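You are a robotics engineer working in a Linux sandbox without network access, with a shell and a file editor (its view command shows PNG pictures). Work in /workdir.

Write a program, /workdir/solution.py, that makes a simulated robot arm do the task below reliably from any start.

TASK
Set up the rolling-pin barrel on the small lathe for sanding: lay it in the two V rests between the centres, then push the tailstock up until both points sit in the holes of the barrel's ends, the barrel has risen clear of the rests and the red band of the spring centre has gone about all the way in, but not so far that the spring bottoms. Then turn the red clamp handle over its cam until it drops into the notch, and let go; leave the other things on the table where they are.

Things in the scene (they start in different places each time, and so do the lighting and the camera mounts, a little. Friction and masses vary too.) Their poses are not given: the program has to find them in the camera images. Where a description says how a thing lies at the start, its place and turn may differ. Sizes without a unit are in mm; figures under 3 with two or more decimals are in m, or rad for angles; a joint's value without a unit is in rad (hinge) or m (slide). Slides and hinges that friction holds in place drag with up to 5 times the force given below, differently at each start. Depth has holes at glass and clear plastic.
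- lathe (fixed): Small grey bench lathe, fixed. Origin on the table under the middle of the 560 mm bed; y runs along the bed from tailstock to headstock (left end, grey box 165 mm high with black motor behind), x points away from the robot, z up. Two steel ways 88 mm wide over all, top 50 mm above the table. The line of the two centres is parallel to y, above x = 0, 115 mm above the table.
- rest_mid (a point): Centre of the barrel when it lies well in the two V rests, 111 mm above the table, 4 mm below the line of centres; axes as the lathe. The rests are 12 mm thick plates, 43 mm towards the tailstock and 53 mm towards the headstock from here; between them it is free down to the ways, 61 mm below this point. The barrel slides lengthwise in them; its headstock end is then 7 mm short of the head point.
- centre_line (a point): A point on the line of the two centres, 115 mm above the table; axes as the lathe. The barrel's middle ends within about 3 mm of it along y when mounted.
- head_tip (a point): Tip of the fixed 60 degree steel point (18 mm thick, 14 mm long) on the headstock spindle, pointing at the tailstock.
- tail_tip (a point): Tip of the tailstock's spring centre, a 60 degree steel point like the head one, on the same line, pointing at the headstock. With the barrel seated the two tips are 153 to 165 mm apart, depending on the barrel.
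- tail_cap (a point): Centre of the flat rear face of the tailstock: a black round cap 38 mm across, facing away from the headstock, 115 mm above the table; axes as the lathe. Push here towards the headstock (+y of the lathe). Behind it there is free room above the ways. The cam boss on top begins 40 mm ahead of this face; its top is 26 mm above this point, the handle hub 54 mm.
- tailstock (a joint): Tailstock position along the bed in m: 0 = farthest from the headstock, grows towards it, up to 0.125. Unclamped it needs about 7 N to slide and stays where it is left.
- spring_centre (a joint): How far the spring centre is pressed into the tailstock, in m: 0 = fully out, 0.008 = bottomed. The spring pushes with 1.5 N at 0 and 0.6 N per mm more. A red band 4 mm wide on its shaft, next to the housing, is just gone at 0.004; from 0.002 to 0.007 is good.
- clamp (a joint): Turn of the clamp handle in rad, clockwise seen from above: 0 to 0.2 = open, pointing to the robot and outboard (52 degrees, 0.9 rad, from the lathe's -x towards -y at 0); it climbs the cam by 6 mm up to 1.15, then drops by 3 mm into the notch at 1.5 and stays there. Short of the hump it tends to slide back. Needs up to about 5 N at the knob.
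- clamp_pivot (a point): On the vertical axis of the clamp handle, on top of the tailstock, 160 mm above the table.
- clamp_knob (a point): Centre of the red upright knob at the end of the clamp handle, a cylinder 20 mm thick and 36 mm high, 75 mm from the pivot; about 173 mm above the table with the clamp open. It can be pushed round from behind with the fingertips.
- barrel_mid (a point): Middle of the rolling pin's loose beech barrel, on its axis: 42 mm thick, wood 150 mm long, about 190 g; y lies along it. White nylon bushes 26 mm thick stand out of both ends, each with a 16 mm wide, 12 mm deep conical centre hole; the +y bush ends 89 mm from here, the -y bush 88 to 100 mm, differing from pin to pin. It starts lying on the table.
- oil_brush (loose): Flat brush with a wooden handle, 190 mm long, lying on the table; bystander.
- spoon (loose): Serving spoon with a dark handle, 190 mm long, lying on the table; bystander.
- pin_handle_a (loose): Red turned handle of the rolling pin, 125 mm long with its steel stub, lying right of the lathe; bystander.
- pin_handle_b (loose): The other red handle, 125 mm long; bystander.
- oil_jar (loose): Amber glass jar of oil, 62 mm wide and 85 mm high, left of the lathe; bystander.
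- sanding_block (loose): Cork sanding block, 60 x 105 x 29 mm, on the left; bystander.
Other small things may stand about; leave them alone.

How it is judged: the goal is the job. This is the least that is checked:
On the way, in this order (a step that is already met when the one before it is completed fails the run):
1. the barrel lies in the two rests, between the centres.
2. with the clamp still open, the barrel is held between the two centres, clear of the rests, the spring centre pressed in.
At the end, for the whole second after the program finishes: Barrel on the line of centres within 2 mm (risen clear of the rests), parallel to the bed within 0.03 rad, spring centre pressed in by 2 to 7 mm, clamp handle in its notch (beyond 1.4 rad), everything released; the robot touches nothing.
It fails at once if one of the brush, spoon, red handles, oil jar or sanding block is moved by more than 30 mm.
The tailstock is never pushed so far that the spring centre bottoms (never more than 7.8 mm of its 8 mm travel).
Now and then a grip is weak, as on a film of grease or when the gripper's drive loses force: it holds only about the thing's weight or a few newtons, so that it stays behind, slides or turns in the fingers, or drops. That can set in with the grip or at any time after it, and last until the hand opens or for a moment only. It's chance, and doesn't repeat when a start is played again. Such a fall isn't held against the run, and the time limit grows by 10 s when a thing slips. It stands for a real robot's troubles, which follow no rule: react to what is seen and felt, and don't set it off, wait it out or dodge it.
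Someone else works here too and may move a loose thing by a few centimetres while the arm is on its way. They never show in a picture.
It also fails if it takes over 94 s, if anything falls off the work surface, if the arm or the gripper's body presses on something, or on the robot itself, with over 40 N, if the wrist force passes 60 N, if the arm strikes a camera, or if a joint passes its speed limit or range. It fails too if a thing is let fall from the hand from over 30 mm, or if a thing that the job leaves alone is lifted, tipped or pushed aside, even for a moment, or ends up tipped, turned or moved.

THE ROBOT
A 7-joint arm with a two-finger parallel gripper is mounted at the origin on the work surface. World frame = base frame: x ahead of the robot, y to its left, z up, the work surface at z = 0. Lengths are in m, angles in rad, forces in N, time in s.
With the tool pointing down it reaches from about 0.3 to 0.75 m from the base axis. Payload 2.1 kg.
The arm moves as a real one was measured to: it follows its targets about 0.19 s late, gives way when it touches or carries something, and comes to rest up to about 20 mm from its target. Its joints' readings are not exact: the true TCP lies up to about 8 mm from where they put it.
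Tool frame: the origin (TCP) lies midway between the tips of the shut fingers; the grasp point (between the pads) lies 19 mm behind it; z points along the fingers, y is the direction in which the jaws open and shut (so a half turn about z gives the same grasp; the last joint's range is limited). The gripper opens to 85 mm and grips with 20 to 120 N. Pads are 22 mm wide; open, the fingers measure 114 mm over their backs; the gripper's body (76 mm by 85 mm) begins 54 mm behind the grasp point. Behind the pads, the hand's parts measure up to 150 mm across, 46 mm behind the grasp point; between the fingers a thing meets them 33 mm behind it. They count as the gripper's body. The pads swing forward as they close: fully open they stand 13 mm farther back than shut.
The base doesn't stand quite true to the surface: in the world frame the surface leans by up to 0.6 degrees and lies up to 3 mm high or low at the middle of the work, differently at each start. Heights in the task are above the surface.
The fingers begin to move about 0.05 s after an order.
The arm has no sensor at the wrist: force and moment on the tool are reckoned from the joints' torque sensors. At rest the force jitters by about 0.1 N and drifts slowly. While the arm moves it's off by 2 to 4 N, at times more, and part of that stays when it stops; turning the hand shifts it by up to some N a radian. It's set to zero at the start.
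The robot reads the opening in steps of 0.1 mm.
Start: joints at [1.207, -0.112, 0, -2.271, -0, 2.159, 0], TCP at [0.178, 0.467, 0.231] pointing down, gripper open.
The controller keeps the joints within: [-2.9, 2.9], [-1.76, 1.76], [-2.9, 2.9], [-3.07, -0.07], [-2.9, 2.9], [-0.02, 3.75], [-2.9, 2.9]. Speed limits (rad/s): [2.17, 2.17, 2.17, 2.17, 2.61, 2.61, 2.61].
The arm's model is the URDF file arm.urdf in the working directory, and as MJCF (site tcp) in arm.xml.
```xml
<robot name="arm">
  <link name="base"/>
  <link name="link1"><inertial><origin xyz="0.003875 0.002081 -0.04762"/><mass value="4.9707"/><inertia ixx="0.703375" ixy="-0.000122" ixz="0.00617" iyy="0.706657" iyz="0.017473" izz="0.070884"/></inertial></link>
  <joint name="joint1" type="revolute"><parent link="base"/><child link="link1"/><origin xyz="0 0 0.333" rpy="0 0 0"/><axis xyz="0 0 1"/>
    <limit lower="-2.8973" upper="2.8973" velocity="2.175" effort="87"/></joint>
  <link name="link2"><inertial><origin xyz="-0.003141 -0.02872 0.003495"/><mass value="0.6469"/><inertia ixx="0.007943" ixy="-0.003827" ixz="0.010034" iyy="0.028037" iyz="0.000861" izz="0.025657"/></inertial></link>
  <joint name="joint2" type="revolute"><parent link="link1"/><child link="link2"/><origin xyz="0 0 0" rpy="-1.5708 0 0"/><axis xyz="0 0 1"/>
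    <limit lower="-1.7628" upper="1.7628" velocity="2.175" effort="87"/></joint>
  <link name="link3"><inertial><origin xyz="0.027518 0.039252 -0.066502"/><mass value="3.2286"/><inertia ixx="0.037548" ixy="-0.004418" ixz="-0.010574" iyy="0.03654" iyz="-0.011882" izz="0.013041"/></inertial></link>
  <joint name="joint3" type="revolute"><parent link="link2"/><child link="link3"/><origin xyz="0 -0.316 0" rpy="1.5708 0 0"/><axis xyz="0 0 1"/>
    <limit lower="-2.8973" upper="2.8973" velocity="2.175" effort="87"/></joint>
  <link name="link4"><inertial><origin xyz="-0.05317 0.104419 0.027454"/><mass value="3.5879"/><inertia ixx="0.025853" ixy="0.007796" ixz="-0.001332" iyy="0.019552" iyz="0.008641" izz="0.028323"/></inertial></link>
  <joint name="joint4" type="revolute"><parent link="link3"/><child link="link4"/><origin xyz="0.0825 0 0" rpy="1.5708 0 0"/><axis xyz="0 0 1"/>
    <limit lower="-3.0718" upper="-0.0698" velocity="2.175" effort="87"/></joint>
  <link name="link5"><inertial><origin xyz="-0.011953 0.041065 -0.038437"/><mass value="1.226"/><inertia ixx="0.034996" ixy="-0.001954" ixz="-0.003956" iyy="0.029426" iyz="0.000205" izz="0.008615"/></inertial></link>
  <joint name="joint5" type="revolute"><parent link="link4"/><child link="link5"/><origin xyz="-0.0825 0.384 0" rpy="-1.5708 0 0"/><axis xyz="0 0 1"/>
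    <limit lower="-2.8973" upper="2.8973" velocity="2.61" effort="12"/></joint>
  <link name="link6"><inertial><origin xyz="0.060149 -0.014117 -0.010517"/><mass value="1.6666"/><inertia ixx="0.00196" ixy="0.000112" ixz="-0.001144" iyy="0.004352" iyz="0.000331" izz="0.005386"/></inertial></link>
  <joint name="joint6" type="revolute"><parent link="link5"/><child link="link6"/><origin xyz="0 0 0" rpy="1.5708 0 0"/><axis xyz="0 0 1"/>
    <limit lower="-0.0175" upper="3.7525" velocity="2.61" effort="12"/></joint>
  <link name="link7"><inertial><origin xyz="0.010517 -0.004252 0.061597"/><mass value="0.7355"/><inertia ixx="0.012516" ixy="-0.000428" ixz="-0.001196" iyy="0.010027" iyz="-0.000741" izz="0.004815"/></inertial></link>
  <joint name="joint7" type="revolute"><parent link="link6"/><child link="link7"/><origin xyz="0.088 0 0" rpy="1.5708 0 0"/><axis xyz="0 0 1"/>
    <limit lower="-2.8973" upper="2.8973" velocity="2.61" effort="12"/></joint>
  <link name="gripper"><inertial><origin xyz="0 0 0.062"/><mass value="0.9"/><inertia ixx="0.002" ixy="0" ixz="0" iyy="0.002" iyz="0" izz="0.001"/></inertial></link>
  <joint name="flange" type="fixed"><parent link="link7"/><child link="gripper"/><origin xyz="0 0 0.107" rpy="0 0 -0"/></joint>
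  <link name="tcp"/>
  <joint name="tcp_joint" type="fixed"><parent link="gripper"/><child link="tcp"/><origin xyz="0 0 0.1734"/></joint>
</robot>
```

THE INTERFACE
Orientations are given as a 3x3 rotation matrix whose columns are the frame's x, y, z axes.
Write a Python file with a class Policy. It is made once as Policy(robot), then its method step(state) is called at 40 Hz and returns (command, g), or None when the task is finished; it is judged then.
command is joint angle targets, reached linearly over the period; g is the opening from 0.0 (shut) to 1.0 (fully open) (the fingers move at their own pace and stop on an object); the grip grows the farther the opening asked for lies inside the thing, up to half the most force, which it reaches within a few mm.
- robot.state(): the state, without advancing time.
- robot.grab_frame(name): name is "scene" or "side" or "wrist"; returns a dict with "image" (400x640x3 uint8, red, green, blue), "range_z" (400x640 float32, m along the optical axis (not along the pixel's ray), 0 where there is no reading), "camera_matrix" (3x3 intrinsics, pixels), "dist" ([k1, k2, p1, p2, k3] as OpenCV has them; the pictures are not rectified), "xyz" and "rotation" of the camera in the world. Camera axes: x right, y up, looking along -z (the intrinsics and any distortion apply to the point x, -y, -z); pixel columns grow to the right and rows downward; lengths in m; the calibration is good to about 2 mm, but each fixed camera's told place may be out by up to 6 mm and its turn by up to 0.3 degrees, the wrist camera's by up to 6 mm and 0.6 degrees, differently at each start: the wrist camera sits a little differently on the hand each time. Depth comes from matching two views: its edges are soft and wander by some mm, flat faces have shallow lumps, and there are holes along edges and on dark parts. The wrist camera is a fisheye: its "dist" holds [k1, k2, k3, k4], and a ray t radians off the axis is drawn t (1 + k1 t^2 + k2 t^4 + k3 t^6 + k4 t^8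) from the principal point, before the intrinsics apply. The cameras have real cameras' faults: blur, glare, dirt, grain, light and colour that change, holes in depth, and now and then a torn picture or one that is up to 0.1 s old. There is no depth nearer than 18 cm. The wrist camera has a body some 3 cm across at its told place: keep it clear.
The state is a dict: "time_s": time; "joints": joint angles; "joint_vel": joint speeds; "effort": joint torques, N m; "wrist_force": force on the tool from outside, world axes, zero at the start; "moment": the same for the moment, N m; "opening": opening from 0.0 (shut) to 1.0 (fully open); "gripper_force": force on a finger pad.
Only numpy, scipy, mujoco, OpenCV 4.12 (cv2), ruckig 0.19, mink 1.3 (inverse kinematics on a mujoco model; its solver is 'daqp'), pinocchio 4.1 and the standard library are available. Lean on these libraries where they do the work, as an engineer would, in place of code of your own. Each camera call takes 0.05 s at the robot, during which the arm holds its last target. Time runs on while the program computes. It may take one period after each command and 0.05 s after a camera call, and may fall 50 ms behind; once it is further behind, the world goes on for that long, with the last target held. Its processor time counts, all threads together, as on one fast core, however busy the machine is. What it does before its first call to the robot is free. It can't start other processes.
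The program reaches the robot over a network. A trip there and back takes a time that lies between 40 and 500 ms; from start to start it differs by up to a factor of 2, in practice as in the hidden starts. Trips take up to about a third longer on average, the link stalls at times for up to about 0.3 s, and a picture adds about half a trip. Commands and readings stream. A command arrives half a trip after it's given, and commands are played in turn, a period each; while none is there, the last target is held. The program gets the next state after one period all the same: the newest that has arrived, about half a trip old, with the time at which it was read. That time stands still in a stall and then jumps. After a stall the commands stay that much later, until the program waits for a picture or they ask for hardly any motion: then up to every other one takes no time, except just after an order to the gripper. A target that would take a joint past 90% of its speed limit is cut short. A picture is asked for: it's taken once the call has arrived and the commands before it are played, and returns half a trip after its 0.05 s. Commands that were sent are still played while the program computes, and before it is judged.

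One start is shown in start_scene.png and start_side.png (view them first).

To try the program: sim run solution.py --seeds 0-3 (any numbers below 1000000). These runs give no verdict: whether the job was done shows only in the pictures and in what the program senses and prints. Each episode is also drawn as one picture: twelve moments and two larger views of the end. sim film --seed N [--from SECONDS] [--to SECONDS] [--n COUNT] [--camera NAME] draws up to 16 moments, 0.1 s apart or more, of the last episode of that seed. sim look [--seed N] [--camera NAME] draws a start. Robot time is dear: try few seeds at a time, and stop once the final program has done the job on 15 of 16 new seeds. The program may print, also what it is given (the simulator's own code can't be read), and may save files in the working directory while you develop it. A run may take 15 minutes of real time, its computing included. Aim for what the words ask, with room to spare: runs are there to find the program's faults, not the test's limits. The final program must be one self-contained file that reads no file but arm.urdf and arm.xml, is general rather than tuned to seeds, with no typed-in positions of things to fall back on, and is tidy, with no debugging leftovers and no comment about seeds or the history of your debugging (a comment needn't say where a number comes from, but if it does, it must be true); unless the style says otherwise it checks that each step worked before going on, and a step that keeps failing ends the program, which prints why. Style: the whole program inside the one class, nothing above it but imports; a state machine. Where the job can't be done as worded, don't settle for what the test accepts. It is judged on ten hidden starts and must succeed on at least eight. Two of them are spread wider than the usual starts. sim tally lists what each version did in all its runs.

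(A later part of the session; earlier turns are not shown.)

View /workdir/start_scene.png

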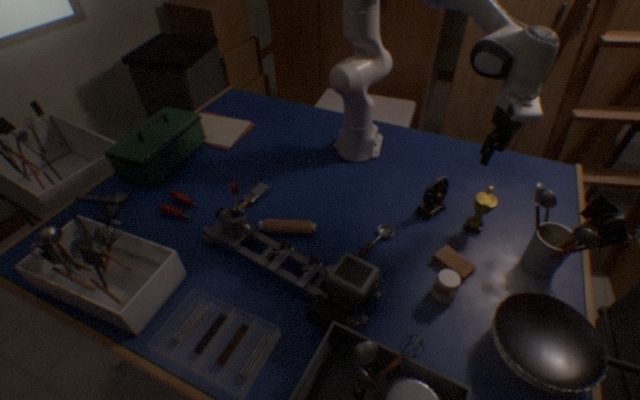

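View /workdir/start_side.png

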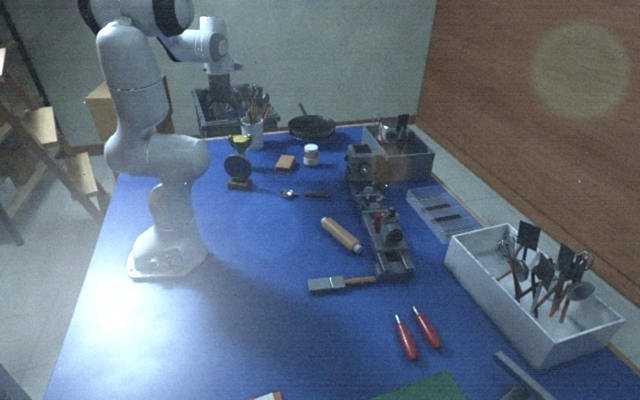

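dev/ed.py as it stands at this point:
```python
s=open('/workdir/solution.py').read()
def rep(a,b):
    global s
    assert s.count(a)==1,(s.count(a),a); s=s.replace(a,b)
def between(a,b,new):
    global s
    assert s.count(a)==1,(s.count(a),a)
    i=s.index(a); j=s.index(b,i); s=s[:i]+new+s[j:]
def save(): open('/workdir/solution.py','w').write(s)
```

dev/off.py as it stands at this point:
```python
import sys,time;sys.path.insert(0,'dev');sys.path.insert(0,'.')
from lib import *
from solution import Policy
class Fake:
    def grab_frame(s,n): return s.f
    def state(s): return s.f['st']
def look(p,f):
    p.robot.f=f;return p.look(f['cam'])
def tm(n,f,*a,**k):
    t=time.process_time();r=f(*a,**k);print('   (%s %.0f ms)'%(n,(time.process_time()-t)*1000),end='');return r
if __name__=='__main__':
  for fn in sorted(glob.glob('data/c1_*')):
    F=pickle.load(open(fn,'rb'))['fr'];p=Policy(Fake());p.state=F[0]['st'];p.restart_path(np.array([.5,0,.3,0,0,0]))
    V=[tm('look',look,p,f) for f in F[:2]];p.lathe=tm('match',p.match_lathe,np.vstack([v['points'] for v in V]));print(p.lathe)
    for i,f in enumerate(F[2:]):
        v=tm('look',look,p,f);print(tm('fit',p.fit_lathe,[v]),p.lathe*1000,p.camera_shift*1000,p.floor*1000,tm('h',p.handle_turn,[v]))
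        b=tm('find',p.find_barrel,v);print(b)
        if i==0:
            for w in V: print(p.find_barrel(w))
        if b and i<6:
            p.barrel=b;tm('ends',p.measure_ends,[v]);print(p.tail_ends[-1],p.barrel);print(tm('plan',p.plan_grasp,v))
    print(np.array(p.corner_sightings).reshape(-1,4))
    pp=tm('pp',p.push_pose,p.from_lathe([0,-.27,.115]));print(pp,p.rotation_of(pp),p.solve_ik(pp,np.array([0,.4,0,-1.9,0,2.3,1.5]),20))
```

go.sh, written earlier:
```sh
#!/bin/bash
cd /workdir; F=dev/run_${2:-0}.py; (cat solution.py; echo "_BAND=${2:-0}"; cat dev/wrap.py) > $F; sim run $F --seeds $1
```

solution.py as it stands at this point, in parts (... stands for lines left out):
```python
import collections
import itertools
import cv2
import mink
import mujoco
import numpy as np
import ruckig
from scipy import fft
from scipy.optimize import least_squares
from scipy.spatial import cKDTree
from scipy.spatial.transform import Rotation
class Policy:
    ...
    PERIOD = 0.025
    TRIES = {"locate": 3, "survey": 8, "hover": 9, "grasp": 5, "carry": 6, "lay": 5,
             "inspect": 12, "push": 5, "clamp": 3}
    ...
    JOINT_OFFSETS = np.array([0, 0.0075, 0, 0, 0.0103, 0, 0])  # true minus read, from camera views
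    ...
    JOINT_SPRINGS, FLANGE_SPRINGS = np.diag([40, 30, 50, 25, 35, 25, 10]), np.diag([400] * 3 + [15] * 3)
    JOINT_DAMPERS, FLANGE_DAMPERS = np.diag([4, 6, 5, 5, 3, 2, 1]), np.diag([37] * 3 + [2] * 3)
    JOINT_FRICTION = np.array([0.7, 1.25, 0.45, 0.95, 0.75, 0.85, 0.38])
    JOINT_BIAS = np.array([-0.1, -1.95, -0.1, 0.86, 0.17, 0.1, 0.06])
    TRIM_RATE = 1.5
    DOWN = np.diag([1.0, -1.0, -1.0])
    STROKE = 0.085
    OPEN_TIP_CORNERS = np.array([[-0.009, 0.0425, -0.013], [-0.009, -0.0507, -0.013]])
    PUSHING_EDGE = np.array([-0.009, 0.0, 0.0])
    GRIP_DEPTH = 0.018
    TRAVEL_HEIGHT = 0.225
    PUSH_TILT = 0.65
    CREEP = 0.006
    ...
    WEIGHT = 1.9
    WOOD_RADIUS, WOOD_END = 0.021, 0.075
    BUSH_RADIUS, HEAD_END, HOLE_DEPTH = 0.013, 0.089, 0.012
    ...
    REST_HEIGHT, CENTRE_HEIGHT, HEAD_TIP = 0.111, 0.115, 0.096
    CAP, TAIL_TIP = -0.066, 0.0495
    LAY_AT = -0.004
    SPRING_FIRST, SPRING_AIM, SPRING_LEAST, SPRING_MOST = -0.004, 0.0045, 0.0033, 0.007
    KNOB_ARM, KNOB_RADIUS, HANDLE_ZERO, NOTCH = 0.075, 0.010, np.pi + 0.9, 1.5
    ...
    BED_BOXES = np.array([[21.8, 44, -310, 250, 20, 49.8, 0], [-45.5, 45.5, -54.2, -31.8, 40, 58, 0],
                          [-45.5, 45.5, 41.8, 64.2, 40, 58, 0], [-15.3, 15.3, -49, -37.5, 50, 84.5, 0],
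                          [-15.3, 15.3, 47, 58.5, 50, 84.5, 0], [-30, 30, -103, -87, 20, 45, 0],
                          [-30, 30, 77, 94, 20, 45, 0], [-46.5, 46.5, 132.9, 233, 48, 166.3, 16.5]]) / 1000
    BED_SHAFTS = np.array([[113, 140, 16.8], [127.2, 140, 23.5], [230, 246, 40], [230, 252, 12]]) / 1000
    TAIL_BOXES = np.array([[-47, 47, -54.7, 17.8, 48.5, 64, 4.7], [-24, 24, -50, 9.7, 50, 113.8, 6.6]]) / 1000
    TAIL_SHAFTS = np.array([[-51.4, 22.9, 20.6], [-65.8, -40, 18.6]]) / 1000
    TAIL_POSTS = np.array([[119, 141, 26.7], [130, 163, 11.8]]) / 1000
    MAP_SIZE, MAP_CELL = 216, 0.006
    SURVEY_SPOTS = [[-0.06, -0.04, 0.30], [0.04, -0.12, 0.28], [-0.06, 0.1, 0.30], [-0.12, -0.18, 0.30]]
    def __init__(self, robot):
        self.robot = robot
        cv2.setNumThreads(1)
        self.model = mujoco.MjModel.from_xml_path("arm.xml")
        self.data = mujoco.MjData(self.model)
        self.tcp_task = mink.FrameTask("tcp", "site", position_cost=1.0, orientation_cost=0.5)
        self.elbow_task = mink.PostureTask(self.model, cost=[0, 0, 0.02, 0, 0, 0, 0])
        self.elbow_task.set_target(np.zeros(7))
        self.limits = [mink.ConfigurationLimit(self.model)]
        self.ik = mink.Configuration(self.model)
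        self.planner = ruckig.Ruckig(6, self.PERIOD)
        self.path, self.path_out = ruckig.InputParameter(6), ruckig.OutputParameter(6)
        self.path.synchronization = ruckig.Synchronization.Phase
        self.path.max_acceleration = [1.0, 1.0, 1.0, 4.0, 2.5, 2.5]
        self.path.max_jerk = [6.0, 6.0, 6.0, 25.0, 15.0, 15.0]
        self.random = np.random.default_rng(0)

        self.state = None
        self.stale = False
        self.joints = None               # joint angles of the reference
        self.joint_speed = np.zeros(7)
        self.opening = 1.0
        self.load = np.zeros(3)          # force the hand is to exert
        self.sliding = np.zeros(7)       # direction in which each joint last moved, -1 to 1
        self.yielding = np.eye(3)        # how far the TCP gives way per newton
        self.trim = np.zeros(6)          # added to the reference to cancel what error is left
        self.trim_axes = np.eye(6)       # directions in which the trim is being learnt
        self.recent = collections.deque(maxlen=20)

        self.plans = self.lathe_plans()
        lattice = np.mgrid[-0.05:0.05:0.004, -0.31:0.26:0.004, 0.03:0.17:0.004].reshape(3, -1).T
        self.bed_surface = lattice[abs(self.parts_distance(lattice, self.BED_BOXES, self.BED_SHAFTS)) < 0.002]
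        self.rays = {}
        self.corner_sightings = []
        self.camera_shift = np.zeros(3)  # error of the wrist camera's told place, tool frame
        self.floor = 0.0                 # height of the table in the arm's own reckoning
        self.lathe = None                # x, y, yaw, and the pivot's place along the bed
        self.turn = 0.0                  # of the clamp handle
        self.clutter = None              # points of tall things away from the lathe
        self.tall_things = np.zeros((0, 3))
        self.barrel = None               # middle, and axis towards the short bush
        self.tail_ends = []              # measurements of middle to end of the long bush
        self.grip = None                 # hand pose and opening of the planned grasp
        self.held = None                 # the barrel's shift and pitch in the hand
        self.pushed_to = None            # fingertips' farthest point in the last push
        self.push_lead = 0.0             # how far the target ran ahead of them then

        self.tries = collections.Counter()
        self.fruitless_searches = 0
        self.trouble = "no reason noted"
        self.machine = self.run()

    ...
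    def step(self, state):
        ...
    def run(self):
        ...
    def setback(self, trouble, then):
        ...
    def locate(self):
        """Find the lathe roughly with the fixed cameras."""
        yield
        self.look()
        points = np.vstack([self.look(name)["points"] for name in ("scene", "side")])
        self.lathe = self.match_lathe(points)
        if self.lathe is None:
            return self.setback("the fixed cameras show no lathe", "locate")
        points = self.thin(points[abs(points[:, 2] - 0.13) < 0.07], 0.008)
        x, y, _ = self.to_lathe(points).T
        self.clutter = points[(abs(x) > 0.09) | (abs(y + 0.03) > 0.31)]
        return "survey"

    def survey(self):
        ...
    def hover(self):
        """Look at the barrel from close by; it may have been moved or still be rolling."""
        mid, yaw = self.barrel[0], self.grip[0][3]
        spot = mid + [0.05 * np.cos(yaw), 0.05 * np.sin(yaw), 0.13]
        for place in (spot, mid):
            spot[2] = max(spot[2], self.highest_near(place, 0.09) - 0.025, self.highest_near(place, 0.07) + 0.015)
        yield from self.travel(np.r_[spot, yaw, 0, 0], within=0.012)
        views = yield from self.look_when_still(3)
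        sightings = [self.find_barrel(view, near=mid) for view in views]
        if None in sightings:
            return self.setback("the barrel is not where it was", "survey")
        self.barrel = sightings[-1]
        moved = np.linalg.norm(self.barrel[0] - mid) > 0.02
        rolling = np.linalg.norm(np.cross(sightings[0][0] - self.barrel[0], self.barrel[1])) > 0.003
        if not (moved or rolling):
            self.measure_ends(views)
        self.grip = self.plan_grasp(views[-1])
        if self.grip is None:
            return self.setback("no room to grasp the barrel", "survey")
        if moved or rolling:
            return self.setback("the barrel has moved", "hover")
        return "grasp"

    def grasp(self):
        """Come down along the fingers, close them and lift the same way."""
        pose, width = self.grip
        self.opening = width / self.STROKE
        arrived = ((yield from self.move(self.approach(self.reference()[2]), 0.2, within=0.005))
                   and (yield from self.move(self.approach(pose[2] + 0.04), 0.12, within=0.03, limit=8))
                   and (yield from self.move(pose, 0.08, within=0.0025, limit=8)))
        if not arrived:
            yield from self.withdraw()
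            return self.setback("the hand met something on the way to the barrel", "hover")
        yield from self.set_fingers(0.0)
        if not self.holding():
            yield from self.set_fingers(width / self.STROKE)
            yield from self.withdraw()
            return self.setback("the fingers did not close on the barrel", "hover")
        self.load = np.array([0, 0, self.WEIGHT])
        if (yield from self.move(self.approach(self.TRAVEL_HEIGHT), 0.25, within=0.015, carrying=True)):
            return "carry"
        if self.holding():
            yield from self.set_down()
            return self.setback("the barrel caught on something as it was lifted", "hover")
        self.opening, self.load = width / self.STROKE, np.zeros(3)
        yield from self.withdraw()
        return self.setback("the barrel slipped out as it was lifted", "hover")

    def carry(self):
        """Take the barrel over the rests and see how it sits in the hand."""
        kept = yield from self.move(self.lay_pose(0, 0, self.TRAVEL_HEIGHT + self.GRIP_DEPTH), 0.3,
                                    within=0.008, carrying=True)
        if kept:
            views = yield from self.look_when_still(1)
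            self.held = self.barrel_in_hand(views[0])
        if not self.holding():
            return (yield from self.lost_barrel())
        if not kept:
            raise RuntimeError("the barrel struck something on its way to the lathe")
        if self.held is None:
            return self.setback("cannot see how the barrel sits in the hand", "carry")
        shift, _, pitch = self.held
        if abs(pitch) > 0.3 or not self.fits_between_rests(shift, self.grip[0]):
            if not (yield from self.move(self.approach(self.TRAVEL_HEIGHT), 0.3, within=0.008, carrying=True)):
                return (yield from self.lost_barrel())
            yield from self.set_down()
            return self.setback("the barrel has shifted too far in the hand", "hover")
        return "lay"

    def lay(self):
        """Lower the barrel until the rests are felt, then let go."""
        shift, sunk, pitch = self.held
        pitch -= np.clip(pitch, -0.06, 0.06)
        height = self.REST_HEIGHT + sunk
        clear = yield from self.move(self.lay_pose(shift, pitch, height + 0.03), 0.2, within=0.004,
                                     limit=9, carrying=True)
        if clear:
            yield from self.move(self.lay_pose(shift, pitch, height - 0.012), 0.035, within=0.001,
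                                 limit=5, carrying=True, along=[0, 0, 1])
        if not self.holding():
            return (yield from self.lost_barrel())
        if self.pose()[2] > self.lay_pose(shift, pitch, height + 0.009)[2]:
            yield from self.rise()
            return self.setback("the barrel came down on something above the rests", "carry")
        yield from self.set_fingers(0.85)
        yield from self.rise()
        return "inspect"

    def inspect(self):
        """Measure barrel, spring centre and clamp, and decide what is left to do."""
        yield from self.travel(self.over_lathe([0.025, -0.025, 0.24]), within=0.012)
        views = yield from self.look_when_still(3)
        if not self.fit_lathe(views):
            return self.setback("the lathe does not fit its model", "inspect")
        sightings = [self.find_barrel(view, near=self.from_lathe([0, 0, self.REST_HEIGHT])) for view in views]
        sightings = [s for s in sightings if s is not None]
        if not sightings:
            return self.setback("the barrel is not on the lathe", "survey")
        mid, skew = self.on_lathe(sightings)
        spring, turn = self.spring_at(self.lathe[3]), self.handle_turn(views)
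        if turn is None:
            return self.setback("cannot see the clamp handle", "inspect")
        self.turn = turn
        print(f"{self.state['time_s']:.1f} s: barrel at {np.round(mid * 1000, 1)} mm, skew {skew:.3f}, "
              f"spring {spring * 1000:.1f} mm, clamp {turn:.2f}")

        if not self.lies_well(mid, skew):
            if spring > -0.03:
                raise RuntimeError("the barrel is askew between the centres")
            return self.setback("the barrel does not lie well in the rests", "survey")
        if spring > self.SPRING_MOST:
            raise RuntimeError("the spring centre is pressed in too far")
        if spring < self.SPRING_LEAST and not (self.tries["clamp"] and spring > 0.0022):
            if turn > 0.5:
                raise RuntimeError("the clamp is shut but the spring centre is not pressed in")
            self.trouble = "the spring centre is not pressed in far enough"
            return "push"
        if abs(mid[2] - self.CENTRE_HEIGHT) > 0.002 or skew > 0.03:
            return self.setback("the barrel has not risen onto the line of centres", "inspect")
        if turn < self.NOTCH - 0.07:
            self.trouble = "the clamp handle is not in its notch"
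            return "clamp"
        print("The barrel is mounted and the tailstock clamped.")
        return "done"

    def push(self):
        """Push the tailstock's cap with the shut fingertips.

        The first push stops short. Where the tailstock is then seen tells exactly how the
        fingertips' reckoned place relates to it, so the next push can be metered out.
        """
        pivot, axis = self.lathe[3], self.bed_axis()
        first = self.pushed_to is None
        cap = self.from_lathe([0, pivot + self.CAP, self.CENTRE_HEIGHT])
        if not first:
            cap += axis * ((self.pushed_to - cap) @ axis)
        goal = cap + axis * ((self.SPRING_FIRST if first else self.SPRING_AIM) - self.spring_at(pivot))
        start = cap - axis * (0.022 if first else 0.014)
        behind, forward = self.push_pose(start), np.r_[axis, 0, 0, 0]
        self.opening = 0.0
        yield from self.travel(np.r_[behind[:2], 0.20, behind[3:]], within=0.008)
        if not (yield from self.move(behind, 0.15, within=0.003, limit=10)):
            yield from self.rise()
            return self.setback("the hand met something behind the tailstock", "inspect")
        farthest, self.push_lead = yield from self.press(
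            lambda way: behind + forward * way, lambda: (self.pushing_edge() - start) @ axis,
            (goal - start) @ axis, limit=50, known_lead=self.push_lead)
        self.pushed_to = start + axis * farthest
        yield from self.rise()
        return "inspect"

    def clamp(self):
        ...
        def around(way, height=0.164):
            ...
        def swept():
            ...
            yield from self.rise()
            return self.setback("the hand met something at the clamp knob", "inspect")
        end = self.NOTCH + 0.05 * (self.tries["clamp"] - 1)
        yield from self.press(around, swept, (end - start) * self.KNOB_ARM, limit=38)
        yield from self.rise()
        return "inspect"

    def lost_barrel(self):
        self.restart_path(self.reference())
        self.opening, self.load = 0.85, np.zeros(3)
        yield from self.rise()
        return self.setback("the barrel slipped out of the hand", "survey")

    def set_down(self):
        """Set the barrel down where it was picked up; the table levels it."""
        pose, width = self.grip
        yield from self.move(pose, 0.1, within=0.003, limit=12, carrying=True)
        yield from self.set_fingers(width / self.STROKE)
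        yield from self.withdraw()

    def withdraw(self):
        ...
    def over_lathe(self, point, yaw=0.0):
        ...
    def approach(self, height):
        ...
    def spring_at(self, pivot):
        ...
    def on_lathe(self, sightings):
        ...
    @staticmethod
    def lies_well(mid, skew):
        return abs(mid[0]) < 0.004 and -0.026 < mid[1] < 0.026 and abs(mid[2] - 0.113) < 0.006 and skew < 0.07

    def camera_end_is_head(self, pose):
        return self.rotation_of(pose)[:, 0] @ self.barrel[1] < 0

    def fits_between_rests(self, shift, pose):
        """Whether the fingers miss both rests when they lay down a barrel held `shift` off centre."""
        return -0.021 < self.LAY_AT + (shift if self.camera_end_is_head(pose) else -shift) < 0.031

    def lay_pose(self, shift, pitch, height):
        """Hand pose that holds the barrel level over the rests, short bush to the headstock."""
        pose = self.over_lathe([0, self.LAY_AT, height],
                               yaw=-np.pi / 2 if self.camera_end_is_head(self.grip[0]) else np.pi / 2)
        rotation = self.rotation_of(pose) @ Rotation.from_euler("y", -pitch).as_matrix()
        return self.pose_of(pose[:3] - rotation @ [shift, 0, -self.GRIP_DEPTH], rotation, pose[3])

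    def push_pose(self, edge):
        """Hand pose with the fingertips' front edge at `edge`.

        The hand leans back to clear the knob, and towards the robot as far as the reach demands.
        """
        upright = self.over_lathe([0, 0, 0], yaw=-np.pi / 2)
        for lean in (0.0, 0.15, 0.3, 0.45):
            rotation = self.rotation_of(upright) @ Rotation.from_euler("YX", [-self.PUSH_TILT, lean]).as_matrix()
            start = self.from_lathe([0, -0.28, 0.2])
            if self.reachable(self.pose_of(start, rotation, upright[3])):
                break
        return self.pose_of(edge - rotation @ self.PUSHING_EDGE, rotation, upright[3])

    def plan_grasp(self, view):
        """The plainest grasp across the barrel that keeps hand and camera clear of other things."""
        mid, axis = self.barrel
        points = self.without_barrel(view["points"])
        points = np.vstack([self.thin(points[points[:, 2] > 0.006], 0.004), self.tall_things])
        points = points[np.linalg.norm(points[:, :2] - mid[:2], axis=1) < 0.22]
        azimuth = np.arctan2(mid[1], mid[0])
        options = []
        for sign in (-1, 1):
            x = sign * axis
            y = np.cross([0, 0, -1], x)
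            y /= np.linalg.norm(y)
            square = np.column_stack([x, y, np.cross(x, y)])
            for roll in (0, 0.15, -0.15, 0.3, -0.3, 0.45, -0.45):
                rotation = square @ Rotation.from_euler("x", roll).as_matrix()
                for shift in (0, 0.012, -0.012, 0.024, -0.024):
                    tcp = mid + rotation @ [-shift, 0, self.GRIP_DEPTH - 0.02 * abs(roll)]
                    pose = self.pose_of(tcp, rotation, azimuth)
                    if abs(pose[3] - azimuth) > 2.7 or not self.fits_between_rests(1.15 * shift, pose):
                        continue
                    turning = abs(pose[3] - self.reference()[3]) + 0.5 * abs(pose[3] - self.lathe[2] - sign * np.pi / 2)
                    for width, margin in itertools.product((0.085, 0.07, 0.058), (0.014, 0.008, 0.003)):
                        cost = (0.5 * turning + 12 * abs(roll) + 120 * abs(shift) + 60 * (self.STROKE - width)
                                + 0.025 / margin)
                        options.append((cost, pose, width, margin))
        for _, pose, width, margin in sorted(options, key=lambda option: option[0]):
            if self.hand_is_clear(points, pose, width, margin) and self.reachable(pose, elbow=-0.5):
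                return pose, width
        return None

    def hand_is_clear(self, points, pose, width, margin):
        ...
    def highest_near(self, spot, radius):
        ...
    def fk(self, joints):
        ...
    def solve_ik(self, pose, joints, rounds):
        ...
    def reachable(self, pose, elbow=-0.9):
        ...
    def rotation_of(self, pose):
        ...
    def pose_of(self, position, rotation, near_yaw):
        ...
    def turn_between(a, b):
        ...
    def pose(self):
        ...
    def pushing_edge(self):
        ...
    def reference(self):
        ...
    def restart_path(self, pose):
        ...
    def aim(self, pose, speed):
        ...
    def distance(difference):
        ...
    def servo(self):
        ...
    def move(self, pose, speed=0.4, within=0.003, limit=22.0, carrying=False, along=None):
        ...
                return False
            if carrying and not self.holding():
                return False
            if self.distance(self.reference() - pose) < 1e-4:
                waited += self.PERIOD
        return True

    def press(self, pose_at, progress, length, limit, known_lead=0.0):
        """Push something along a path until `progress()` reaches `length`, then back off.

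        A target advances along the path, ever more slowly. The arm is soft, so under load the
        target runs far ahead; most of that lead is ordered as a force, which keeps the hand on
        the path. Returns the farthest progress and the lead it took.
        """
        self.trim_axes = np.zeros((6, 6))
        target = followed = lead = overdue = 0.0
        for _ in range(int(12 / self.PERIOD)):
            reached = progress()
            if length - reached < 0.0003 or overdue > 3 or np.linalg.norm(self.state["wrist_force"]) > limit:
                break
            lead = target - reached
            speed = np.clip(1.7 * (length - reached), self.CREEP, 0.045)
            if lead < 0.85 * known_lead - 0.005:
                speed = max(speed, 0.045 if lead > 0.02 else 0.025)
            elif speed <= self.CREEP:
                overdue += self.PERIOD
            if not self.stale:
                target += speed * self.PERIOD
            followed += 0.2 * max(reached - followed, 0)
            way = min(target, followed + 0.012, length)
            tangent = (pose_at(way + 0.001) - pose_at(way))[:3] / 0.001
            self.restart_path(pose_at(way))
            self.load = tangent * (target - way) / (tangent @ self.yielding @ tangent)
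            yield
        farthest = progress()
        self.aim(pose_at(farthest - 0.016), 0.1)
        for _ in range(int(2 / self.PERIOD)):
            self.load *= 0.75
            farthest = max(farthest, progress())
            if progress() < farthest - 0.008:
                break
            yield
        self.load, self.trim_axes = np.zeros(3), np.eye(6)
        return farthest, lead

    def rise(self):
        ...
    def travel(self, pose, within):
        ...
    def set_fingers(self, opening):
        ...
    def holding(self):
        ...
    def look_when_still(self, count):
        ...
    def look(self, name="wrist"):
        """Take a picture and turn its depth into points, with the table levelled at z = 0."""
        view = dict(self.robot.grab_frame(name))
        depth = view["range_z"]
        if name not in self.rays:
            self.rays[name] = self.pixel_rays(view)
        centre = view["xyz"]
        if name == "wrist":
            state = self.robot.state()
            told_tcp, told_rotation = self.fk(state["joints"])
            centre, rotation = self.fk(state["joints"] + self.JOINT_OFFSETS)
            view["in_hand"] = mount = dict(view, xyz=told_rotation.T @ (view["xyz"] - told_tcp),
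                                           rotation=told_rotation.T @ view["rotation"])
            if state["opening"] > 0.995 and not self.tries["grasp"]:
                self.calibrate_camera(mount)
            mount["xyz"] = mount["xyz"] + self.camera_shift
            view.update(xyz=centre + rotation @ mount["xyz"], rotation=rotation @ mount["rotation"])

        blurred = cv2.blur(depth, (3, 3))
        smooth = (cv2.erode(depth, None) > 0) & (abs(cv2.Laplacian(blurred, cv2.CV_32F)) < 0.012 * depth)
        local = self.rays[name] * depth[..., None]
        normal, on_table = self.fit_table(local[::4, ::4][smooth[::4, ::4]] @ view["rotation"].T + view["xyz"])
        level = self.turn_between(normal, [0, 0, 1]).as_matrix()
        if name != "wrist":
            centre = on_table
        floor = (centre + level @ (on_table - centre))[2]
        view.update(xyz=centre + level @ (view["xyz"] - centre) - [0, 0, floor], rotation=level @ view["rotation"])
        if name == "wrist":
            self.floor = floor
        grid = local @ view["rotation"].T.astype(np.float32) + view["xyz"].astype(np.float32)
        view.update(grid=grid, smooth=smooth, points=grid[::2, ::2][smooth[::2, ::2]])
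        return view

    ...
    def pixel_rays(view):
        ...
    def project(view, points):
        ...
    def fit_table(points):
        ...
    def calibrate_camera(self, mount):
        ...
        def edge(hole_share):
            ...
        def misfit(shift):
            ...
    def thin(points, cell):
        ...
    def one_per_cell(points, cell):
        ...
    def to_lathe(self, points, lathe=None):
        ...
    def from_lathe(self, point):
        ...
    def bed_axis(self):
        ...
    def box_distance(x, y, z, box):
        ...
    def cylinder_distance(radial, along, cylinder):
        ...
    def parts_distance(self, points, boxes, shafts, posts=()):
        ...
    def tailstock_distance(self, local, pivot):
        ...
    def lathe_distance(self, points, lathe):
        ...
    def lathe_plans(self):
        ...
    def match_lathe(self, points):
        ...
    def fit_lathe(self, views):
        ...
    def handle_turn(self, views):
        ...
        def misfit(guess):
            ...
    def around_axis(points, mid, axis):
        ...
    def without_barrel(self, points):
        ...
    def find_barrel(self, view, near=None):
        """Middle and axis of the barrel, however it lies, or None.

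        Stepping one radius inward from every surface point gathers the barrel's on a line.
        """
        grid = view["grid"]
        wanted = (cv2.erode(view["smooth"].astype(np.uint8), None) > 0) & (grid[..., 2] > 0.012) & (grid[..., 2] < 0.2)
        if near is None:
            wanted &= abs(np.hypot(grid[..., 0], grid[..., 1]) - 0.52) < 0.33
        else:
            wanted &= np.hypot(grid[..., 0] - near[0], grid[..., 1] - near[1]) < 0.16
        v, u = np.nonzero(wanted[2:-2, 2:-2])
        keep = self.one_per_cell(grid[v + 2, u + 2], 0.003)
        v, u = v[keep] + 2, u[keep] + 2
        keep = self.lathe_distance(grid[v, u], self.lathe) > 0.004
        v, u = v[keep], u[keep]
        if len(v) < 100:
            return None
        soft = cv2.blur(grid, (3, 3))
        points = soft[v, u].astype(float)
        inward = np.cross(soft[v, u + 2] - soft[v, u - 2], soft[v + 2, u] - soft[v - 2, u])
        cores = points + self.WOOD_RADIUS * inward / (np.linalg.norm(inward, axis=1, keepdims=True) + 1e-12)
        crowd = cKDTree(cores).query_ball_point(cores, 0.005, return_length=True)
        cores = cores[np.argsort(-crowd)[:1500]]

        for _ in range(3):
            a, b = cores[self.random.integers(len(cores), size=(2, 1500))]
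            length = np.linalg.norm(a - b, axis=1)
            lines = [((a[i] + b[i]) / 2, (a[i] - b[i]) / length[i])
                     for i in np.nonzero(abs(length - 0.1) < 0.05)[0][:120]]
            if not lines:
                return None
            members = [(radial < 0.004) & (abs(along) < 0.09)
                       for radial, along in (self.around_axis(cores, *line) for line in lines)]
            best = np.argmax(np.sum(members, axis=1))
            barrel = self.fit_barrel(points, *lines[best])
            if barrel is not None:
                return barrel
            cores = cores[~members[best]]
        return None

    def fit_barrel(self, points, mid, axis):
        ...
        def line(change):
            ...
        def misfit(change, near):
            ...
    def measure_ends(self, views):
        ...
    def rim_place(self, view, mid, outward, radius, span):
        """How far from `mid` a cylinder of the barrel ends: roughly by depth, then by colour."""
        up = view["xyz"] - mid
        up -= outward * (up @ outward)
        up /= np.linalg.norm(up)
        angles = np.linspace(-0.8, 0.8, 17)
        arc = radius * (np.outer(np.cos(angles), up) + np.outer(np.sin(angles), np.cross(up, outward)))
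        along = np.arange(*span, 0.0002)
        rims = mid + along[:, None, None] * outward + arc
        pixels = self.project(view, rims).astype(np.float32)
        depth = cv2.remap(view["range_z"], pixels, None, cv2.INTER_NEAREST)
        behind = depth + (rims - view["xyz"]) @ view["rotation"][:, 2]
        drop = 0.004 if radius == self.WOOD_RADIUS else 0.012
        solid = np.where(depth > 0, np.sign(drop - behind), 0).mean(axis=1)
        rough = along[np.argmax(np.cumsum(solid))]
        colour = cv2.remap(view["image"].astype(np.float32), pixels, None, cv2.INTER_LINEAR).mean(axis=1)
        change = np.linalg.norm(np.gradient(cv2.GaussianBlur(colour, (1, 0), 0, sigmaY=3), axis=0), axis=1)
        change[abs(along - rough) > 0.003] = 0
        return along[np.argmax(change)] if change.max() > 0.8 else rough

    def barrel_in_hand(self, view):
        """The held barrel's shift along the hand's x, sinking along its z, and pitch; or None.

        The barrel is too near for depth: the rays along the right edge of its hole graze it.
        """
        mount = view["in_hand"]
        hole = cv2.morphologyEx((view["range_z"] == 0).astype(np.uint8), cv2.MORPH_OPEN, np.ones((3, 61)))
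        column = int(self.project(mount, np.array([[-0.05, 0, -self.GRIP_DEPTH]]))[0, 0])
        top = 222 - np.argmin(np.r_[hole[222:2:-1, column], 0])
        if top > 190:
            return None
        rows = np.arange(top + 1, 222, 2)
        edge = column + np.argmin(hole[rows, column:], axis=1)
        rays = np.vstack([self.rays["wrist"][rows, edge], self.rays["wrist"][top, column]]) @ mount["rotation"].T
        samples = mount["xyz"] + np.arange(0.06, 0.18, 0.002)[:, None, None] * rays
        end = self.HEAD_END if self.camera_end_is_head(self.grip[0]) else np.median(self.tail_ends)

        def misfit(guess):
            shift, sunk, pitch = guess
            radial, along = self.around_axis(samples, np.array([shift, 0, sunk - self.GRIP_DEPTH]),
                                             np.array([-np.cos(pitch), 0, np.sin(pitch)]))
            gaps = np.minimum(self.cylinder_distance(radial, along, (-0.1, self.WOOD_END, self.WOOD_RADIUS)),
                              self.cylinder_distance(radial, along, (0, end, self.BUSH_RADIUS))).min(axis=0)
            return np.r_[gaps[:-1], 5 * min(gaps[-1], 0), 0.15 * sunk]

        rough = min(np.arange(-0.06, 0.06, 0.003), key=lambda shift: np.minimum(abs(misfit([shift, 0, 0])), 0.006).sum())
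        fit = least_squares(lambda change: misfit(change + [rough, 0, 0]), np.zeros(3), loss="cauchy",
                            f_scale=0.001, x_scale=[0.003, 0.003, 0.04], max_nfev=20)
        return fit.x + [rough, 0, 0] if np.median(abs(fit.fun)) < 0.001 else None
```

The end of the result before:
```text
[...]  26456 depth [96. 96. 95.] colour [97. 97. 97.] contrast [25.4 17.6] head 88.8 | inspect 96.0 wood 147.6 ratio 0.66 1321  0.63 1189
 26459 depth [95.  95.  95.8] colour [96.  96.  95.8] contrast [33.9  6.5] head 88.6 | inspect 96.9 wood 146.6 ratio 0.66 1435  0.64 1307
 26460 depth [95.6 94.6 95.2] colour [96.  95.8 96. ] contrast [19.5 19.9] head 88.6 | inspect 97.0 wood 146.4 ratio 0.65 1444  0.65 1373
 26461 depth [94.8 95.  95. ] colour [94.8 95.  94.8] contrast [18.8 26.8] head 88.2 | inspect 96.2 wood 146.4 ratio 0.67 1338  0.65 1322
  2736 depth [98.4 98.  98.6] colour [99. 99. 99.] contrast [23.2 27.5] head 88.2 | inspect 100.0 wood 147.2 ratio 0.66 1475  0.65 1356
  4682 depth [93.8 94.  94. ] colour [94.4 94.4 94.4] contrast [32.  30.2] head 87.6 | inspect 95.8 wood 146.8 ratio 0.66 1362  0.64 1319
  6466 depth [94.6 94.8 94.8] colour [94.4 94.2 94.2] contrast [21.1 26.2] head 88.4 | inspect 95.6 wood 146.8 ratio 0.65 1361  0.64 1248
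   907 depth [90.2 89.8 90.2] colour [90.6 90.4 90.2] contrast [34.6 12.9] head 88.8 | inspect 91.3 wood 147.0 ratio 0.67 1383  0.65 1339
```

```bash
cd /workdir; export OMP_NUM_THREADS=1; python - <<'E'
import sys;sys.path.insert(0,'dev')
from ed import *
rep("abs(along - rough) > 0.003","abs(along - rough) > 0.0015")
rep("""        if None in sightings:
""","""        sightings = [sighting for sighting in sightings if sighting is not None]
        if len(sightings) < 2:
""")
between("    def grasp(self):","    def lay(self):",'''    def grasp(self):
        """Come down along the fingers, close them and lift the same way."""
        pose, width = self.grip
        self.opening = width / self.STROKE
        free = ((yield from self.move(self.approach(self.reference()[2]), 0.2, within=0.005))
                and (yield from self.move(self.approach(self.barrel[0][2] + 0.068), 0.12, within=0.004, limit=8)))
        if free and not self.barrel_in_place((yield from self.look_when_still(1))[0]):
            yield from self.withdraw()
            return self.setback("the barrel has moved", "hover")
        if not (free and (yield from self.move(pose, 0.08, within=0.0025, limit=8))):
            yield from self.withdraw()
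            return self.setback("the hand met something on the way to the barrel", "hover")
        yield from self.set_fingers(0.0)
        if not self.holding():
            yield from self.set_fingers(width / self.STROKE)
            yield from self.withdraw()
            return self.setback("the fingers did not close on the barrel", "hover")

        self.load = np.array([0, 0, self.WEIGHT])
        lifted = yield from self.move(self.approach(self.TRAVEL_HEIGHT), 0.25, within=0.01, carrying=True)
        if lifted and (yield from self.check_grip()):
            return "carry"
        if self.holding():
            yield from self.set_down()
            return self.setback("the barrel did not come up straight", "hover")
        self.opening, self.load = width / self.STROKE, np.zeros(3)
        yield from self.withdraw()
        return self.setback("the barrel slipped out as it was lifted", "hover")

    def carry(self):
        """Take the barrel over the rests and check again how it sits in the hand."""
        over_rests = self.lay_pose(self.held[0], 0, self.TRAVEL_HEIGHT + self.GRIP_DEPTH)
        if (yield from self.move(over_rests, 0.3, within=0.008, carrying=True)) and (yield from self.check_grip()):
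            return "lay"
        if self.holding():
            yield from self.move(self.approach(self.TRAVEL_HEIGHT), 0.3, within=0.008, carrying=True)
        if not self.holding():
            return (yield from self.lost_barrel())
        yield from self.set_down()
        return self.setback("the barrel has shifted too far in the hand", "hover")

''')
rep("""    def lost_barrel(self):""",'''    def check_grip(self):
        """Measure how the barrel sits in the hand; True if it can be laid down like that."""
        for _ in range(2):
            held = self.barrel_in_hand((yield from self.look_when_still(1))[0])
            yield
            if held is not None and self.holding():
                self.held = held
                return abs(held[2]) < 0.3 and self.lay_place(held[0], self.grip[0]) is not None
        return False

    def lost_barrel(self):''')
rep("within=0.003, limit=12, carrying=True)","within=0.003, limit=20, carrying=True)")
between("    def fits_between_rests(","    def lay_pose(",'''    def lay_place(self, shift, pose):
        """Where along the bed to lay a barrel held `shift` off centre so that the fingers miss
        both rests and the barrel the head point; None if there is no such place."""
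        hand = shift if self.camera_end_is_head(pose) else -shift
        place = np.clip(self.LAY_AT, -0.021 - hand, 0.030 - hand)
        return place if -0.014 <= place <= 0 else None

''')
rep("[0, self.LAY_AT, height],","[0, self.lay_place(shift, self.grip[0]), height],")
rep("not self.fits_between_rests(1.15 * shift, pose)","self.lay_place(1.15 * shift, pose) is None")
rep("(0, 0.012, -0.012, 0.024, -0.024)","(0, 0.014, -0.014, 0.025, -0.025, 0.035, -0.035)")
rep("12 * abs(roll) + 120 * abs(shift)","14 * abs(roll) + 100 * abs(shift)")
rep("""    def barrel_in_hand(""",'''    def barrel_in_place(self, view):
        """Whether the depth still shows the barrel's crest where it was measured."""
        mid, axis = self.barrel
        up = np.cross(axis, np.cross(view["xyz"] - mid, axis))
        crest = mid + np.outer(np.linspace(-0.055, 0.055, 45), axis) + up * self.WOOD_RADIUS / np.linalg.norm(up)
        depth = cv2.remap(view["range_z"], np.float32([self.project(view, crest)]), None, cv2.INTER_NEAREST)[0]
        behind = (depth + (crest - view["xyz"]) @ view["rotation"][:, 2])[depth > 0]
        return len(behind) < 5 or np.median(abs(behind)) < 0.005

    def barrel_in_hand(''')
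between("        The hand leans back to clear the knob","    def plan_grasp",'''        The hand leans back to clear the knob, and towards the robot as far as its reach and the
        things beyond the lathe demand.
        """
        upright = self.over_lathe([0, 0, 0], yaw=-np.pi / 2)
        for lean in (0.0, 0.15, 0.3, 0.45):
            rotation = self.rotation_of(upright) @ Rotation.from_euler("YX", [-self.PUSH_TILT, lean]).as_matrix()
            rearmost = [self.pose_of(self.from_lathe([0, -0.29, z]), rotation, upright[3]) for z in (0.11, 0.2)]
            if all(self.reachable(pose) and self.hand_is_clear(self.clutter, pose, 0, 0.025) for pose in rearmost):
                break
        return self.pose_of(edge - rotation @ self.PUSHING_EDGE, rotation, upright[3])

''')
rep("""        points = self.thin(points[abs(points[:, 2] - 0.13) < 0.07], 0.008)
""","""        ceiling = np.where(points[:, 0] > 0.5, 0.4, 0.2)  # nearer and higher is the arm itself
        points = self.thin(points[(points[:, 2] > 0.06) & (points[:, 2] < ceiling)], 0.008)
""")
rep("(abs(x) > 0.09) | (abs(y + 0.03) > 0.31)","(abs(x) > 0.09) | (abs(y + 0.03) > 0.32)")
rep("""        start = cap - axis * (0.022 if first else 0.014)
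""","""        run_up = 0.022 if first else 0.014
        start = cap - axis * run_up
""")
rep("limit=50, known_lead=self.push_lead)","limit=50, known_lead=self.push_lead, contact=run_up)")
rep("limit, known_lead=0.0):","limit, known_lead=0.0, contact=0.0):")
rep("""        the path. Returns""","""        the path. A lead known to be needed is built up quickly while the thing is still at
        `contact`. Returns""")
rep("if lead < 0.85 * known_lead - 0.005:","if lead < 0.85 * known_lead - 0.005 and reached < contact + 0.0005:")
rep("""        if spring > self.SPRING_MOST:""","""        if self.pushed_to is None:
            self.resting_height = mid[2]
        if spring > self.SPRING_MOST:""")
rep("if abs(mid[2] - self.CENTRE_HEIGHT) > 0.002 or skew > 0.03:","if mid[2] - self.resting_height < 0.0025 or skew > 0.03:")
rep("""        self.pushed_to = None  ""","""        self.resting_height = self.REST_HEIGHT
        self.pushed_to = None  """)
rep("""        view = dict(self.robot.grab_frame(name))
        depth = view["range_z"]
""","""        for _ in range(3):
            view = dict(self.robot.grab_frame(name))
            depth = view["range_z"]
            if np.count_nonzero(depth) > 0.2 * depth.size:
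                break
""")
save()
E
cat > dev/reach.py <<'E'
import sys;sys.path.insert(0,'dev')
from off import *
p=Policy(Fake());p.clutter=np.zeros((0,3))
for x in(.47,.65,.70):
  for y in(-.1,.22):
    for a in(-.3,.3):
        p.lathe=np.array([x,y,a,-.2]);P=p.push_pose(p.from_lathe([0,-.29,.2]));o=[]
        for pose in(P,p.over_lathe([.025,-.025,.24]),p.over_lathe([0,0,.225],1.57),p.over_lathe([0,0,.225],-1.57),p.over_lathe([-.06,-.04,.3])):
            r=p.reachable(pose,-.4);o.append('%d %.2f %.2f'%(r,p.ik.q[3],p.ik.q[6]))
        print(x,y,a,P[3:].round(2),o)
E
python dev/reach.py; dev/go.sh 19-22
```

```text
0.47 -0.1 -0.3 [-1.87  0.62 -0.19] ['1 -1.76 0.69', '1 -2.25 0.04', '1 -2.34 -1.48', '1 -2.34 1.66', '1 -2.40 0.01']
0.47 -0.1 0.3 [-1.37  0.7  -0.12] ['1 -0.93 0.52', '1 -2.21 -0.53', '1 -2.34 -2.08', '1 -2.34 1.06', '1 -2.30 -0.65']
0.47 0.22 -0.3 [-1.87  0.62 -0.19] ['1 -2.63 0.90', '1 -2.18 0.67', '1 -2.22 -0.83', '1 -2.22 2.31', '1 -2.32 0.76']
0.47 0.22 0.3 [-1.27  0.62  0.19] ['1 -1.72 0.75', '1 -2.12 0.09', '1 -2.22 -1.43', '1 -2.22 1.71', '1 -2.29 0.07']
0.65 -0.1 -0.3 [-1.87  0.62 -0.19] ['1 -1.17 0.95', '1 -1.53 0.11', '1 -1.67 -1.42', '1 -1.67 1.72', '1 -1.82 0.10']
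0.65 -0.1 0.3 [-1.42  0.72 -0.28] ['0 -0.30 0.81', '1 -1.47 -0.47', '1 -1.67 -2.02', '1 -1.67 1.12', '1 -1.69 -0.55']
0.65 0.22 -0.3 [-1.87  0.62 -0.19] ['1 -2.11 1.05', '1 -1.46 0.58', '1 -1.52 -0.94', '1 -1.52 2.20', '1 -1.73 0.63']
0.65 0.22 0.3 [-1.37  0.7  -0.12] ['1 -1.22 0.83', '1 -1.35 -0.01', '1 -1.52 -1.54', '1 -1.52 1.60', '1 -1.68 -0.03']
0.7 -0.1 -0.3 [-1.92  0.57 -0.34] ['1 -1.22 0.95', '1 -1.24 0.12', '1 -1.40 -1.41', '1 -1.40 1.73', '1 -1.61 0.11']
0.7 -0.1 0.3 [-1.42  0.72 -0.28] ['0 -0.30 0.86', '1 -1.14 -0.46', '1 -1.40 -2.01', '1 -1.40 1.13', '1 -1.45 -0.53']
0.7 0.22 -0.3 [-1.87  0.62 -0.19] ['1 -1.93 1.11', '1 -1.14 0.56', '1 -1.23 -0.97', '1 -1.23 2.17', '1 -1.51 0.61']
0.7 0.22 0.3 [-1.42  0.72 -0.28] ['1 -1.15 0.81', '1 -0.97 -0.03', '1 -1.23 -1.57', '1 -1.23 1.57', '1 -1.44 -0.05']
seed 19: ran (48.98 s, 0.88 s of it while the program computed)
  peaks (forces smoothed over 0.04 s; joint_speed as a share of its limit): {'wrist_N': 16.0, 'joint_speed': 0.62}
  printed:
    [0.0] locate [0.0] survey lathe [ 0.6156  0.1264 -0.1352 -0.1811] cam [-0.4231 -1.76    2.2067] floor -1.7 (array([ 0.4355, -0.0953,  0.0205]), array([-0.1461, -0.9893,  0.0034]))
    [2.4] hover [95.2] (array([ 0.4356, -0.0955,  0.0026,  1.4171,  0.0007, -0.0001]), 0.085)
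    pid 8545
    [5.4] grasp [11.6] carry [0.0001 0.0042 0.03  ]
    [13.6] lay [16.9] inspect 18.7 s: barrel at [  0.3  -8.8 110.8] mm, skew 0.002, spring -67.2 mm, clamp 0.10
    [18.7] push lead 36.7
    [26.3] inspect 28.2 s: barrel at [  0.2  18.2 113.9] mm, skew 0.010, spring -3.2 mm, clamp 0.10
    [28.2] push lead 42.7
    [36.7] inspect 38.6 s: barrel at [  0.1  18.1 114.7] mm, skew 0.002, spring 3.7 mm, clamp 0.10
    [38.6] clamp [45.8] inspect 47.0 s: barrel at [  0.3  18.6 114.7] mm, skew 0.003, spring 3.9 mm, clamp 1.50
    The barrel is mounted and the tailstock clamped.
    pid 8545
seed 20: ran (49.28 s, 1.15 s of it while the program computed)
  peaks (forces smoothed over 0.04 s; joint_speed as a share of its limit): {'wrist_N': 16.07, 'joint_speed': 0.65}; upsets: ['barrel was moved 26 mm at 4.0 s']
  printed:
    [0.0] locate [0.0] survey lathe [ 0.5618  0.1115  0.0127 -0.1866] cam [1.2319 2.0139 3.967 ] floor -0.6 (array([ 0.5154, -0.3231,  0.0207]), array([-0.2103, -0.9776, -0.0023]))
    [2.4] hover 5.2 s: the barrel has moved
    [] (array([ 0.4908, -0.3102,  0.0026,  1.3576, -0.    ,  0.    ]), 0.085)
    pid 8543
    [5.2] hover [95.6] (array([ 0.491 , -0.3086,  0.0026,  1.3571, -0.0012,  0.0003]), 0.085)
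    [6.5] grasp [12.1] carry [-0.0009 -0.002   0.0164]
    [14.2] lay [17.3] inspect 19.0 s: barrel at [  0.1  -3.4 110.6] mm, skew 0.002, spring -72.6 mm, clamp 0.14
    [19.0] push lead 43.1
    [26.7] inspect 28.6 s: barrel at [  0.1  18.3 114.6] mm, skew 0.002, spring 1.3 mm, clamp 0.14
    [28.6] push lead 42.7
    [37.4] inspect 39.1 s: barrel at [  0.2  18.2 114.6] mm, skew 0.001, spring 4.2 mm, clamp 0.14
    [39.1] clamp [46.2] inspect 47.4 s: barrel at [  0.3  18.4 114.6] mm, skew 0.003, spring 4.2 mm, clamp 1.51
    The barrel is mounted and the tailstock clamped.
    pid 8543
seed 21: ran (55.21 s, 1.34 s of it while the program computed)
  peaks (forces smoothed over 0.04 s; joint_speed as a share of its limit): {'wrist_N': 16.34, 'joint_speed': 0.63}
  printed:
    [0.0] locate [0.0] survey lathe [ 0.6371  0.1039 -0.117  -0.1898] cam [2.9637 2.3709 3.6022] floor -1.4 (array([0.422 , 0.317 , 0.0208]), array([-0.9999, -0.0119,  0.0003]))
    [2.5] hover [91.2] (array([ 0.4209,  0.3175,  0.0026,  0.0068, -0.    ,  0.0007]), 0.085)
    pid 8546
    [4.7] grasp 10.3 s: the barrel slipped out as it was lifted
    [10.3] hover 11.4 s: the barrel has moved
    [91.2] (array([ 0.4416,  0.3191,  0.0025,  0.0065,  0.    , -0.0004]), 0.085)
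    [11.4] hover [91.2 91.2] (array([ 0.4438,  0.319 ,  0.0026,  0.0093,  0.    , -0.0001]), 0.085)
    [12.6] grasp [18.4] carry [-0.0021 -0.0008  0.0441]
    [20.5] lay [23.6] inspect 25.3 s: barrel at [  0.   -3.6 110.5] mm, skew 0.001, spring -80.2 mm, clamp 0.11
    [25.3] push lead 35.4
    [33.0] inspect 34.8 s: barrel at [  0.3  18.5 113.3] mm, skew 0.013, spring -4.5 mm, clamp 0.11
    [34.8] push lead 44.7
    [43.5] inspect 45.3 s: barrel at [  0.   18.7 114.5] mm, skew 0.001, spring 4.6 mm, clamp 0.11
    [45.3] clamp [52.1] inspect 53.2 s: barrel at [  0.1  18.6 114.6] mm, skew 0.001, spring 4.5 mm, clamp 1.50
    The barrel is mounted and the tailstock clamped.
    pid 8546
seed 22: ran (50.35 s, 0.97 s of it while the program computed)
  peaks (forces smoothed over 0.04 s; joint_speed as a share of its limit): {'wrist_N': 15.93, 'joint_speed': 0.61}
  printed:
    [0.0] locate [0.0] survey lathe [ 0.6142  0.1189  0.0559 -0.1784] cam [-1.2796  2.3004  0.2216] floor -2.4 (array([ 0.4138, -0.3287,  0.0203]), array([-0.6653, -0.7466,  0.0008]))
    [2.4] hover [91.2] (array([ 0.4065, -0.3313,  0.0024,  0.839 ,  0.0004, -0.0004]), 0.07)
    pid 8547
    [5.4] grasp [11.7] carry [-0.0013 -0.0005  0.0042]
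    [14.1] lay [17.3] inspect 19.1 s: barrel at [  0.3  -4.8 110.1] mm, skew 0.003, spring -68.9 mm, clamp 0.15
    [19.1] push lead 40.1
    [26.8] inspect 28.5 s: barrel at [ -0.2  17.9 114. ] mm, skew 0.004, spring -0.4 mm, clamp 0.14
    [28.5] push lead 43.5
    [37.4] inspect 39.1 s: barrel at [  0.   18.6 114.2] mm, skew 0.002, spring 4.1 mm, clamp 0.14
    [39.1] clamp [46.8] inspect 48.1 s: barrel at [  0.   19.1 114.2] mm, skew 0.002, spring 4.0 mm, clamp 1.50
    The barrel is mounted and the tailstock clamped.
    pid 8547
seed 19 drawn, picture: /workdir/pics/film_27_19.png
seed 20 drawn, picture: /workdir/pics/film_27_20.png
seed 21 drawn, picture: /workdir/pics/film_27_21.png
seed 22 drawn, picture: /workdir/pics/film_27_22.png
4 run
```

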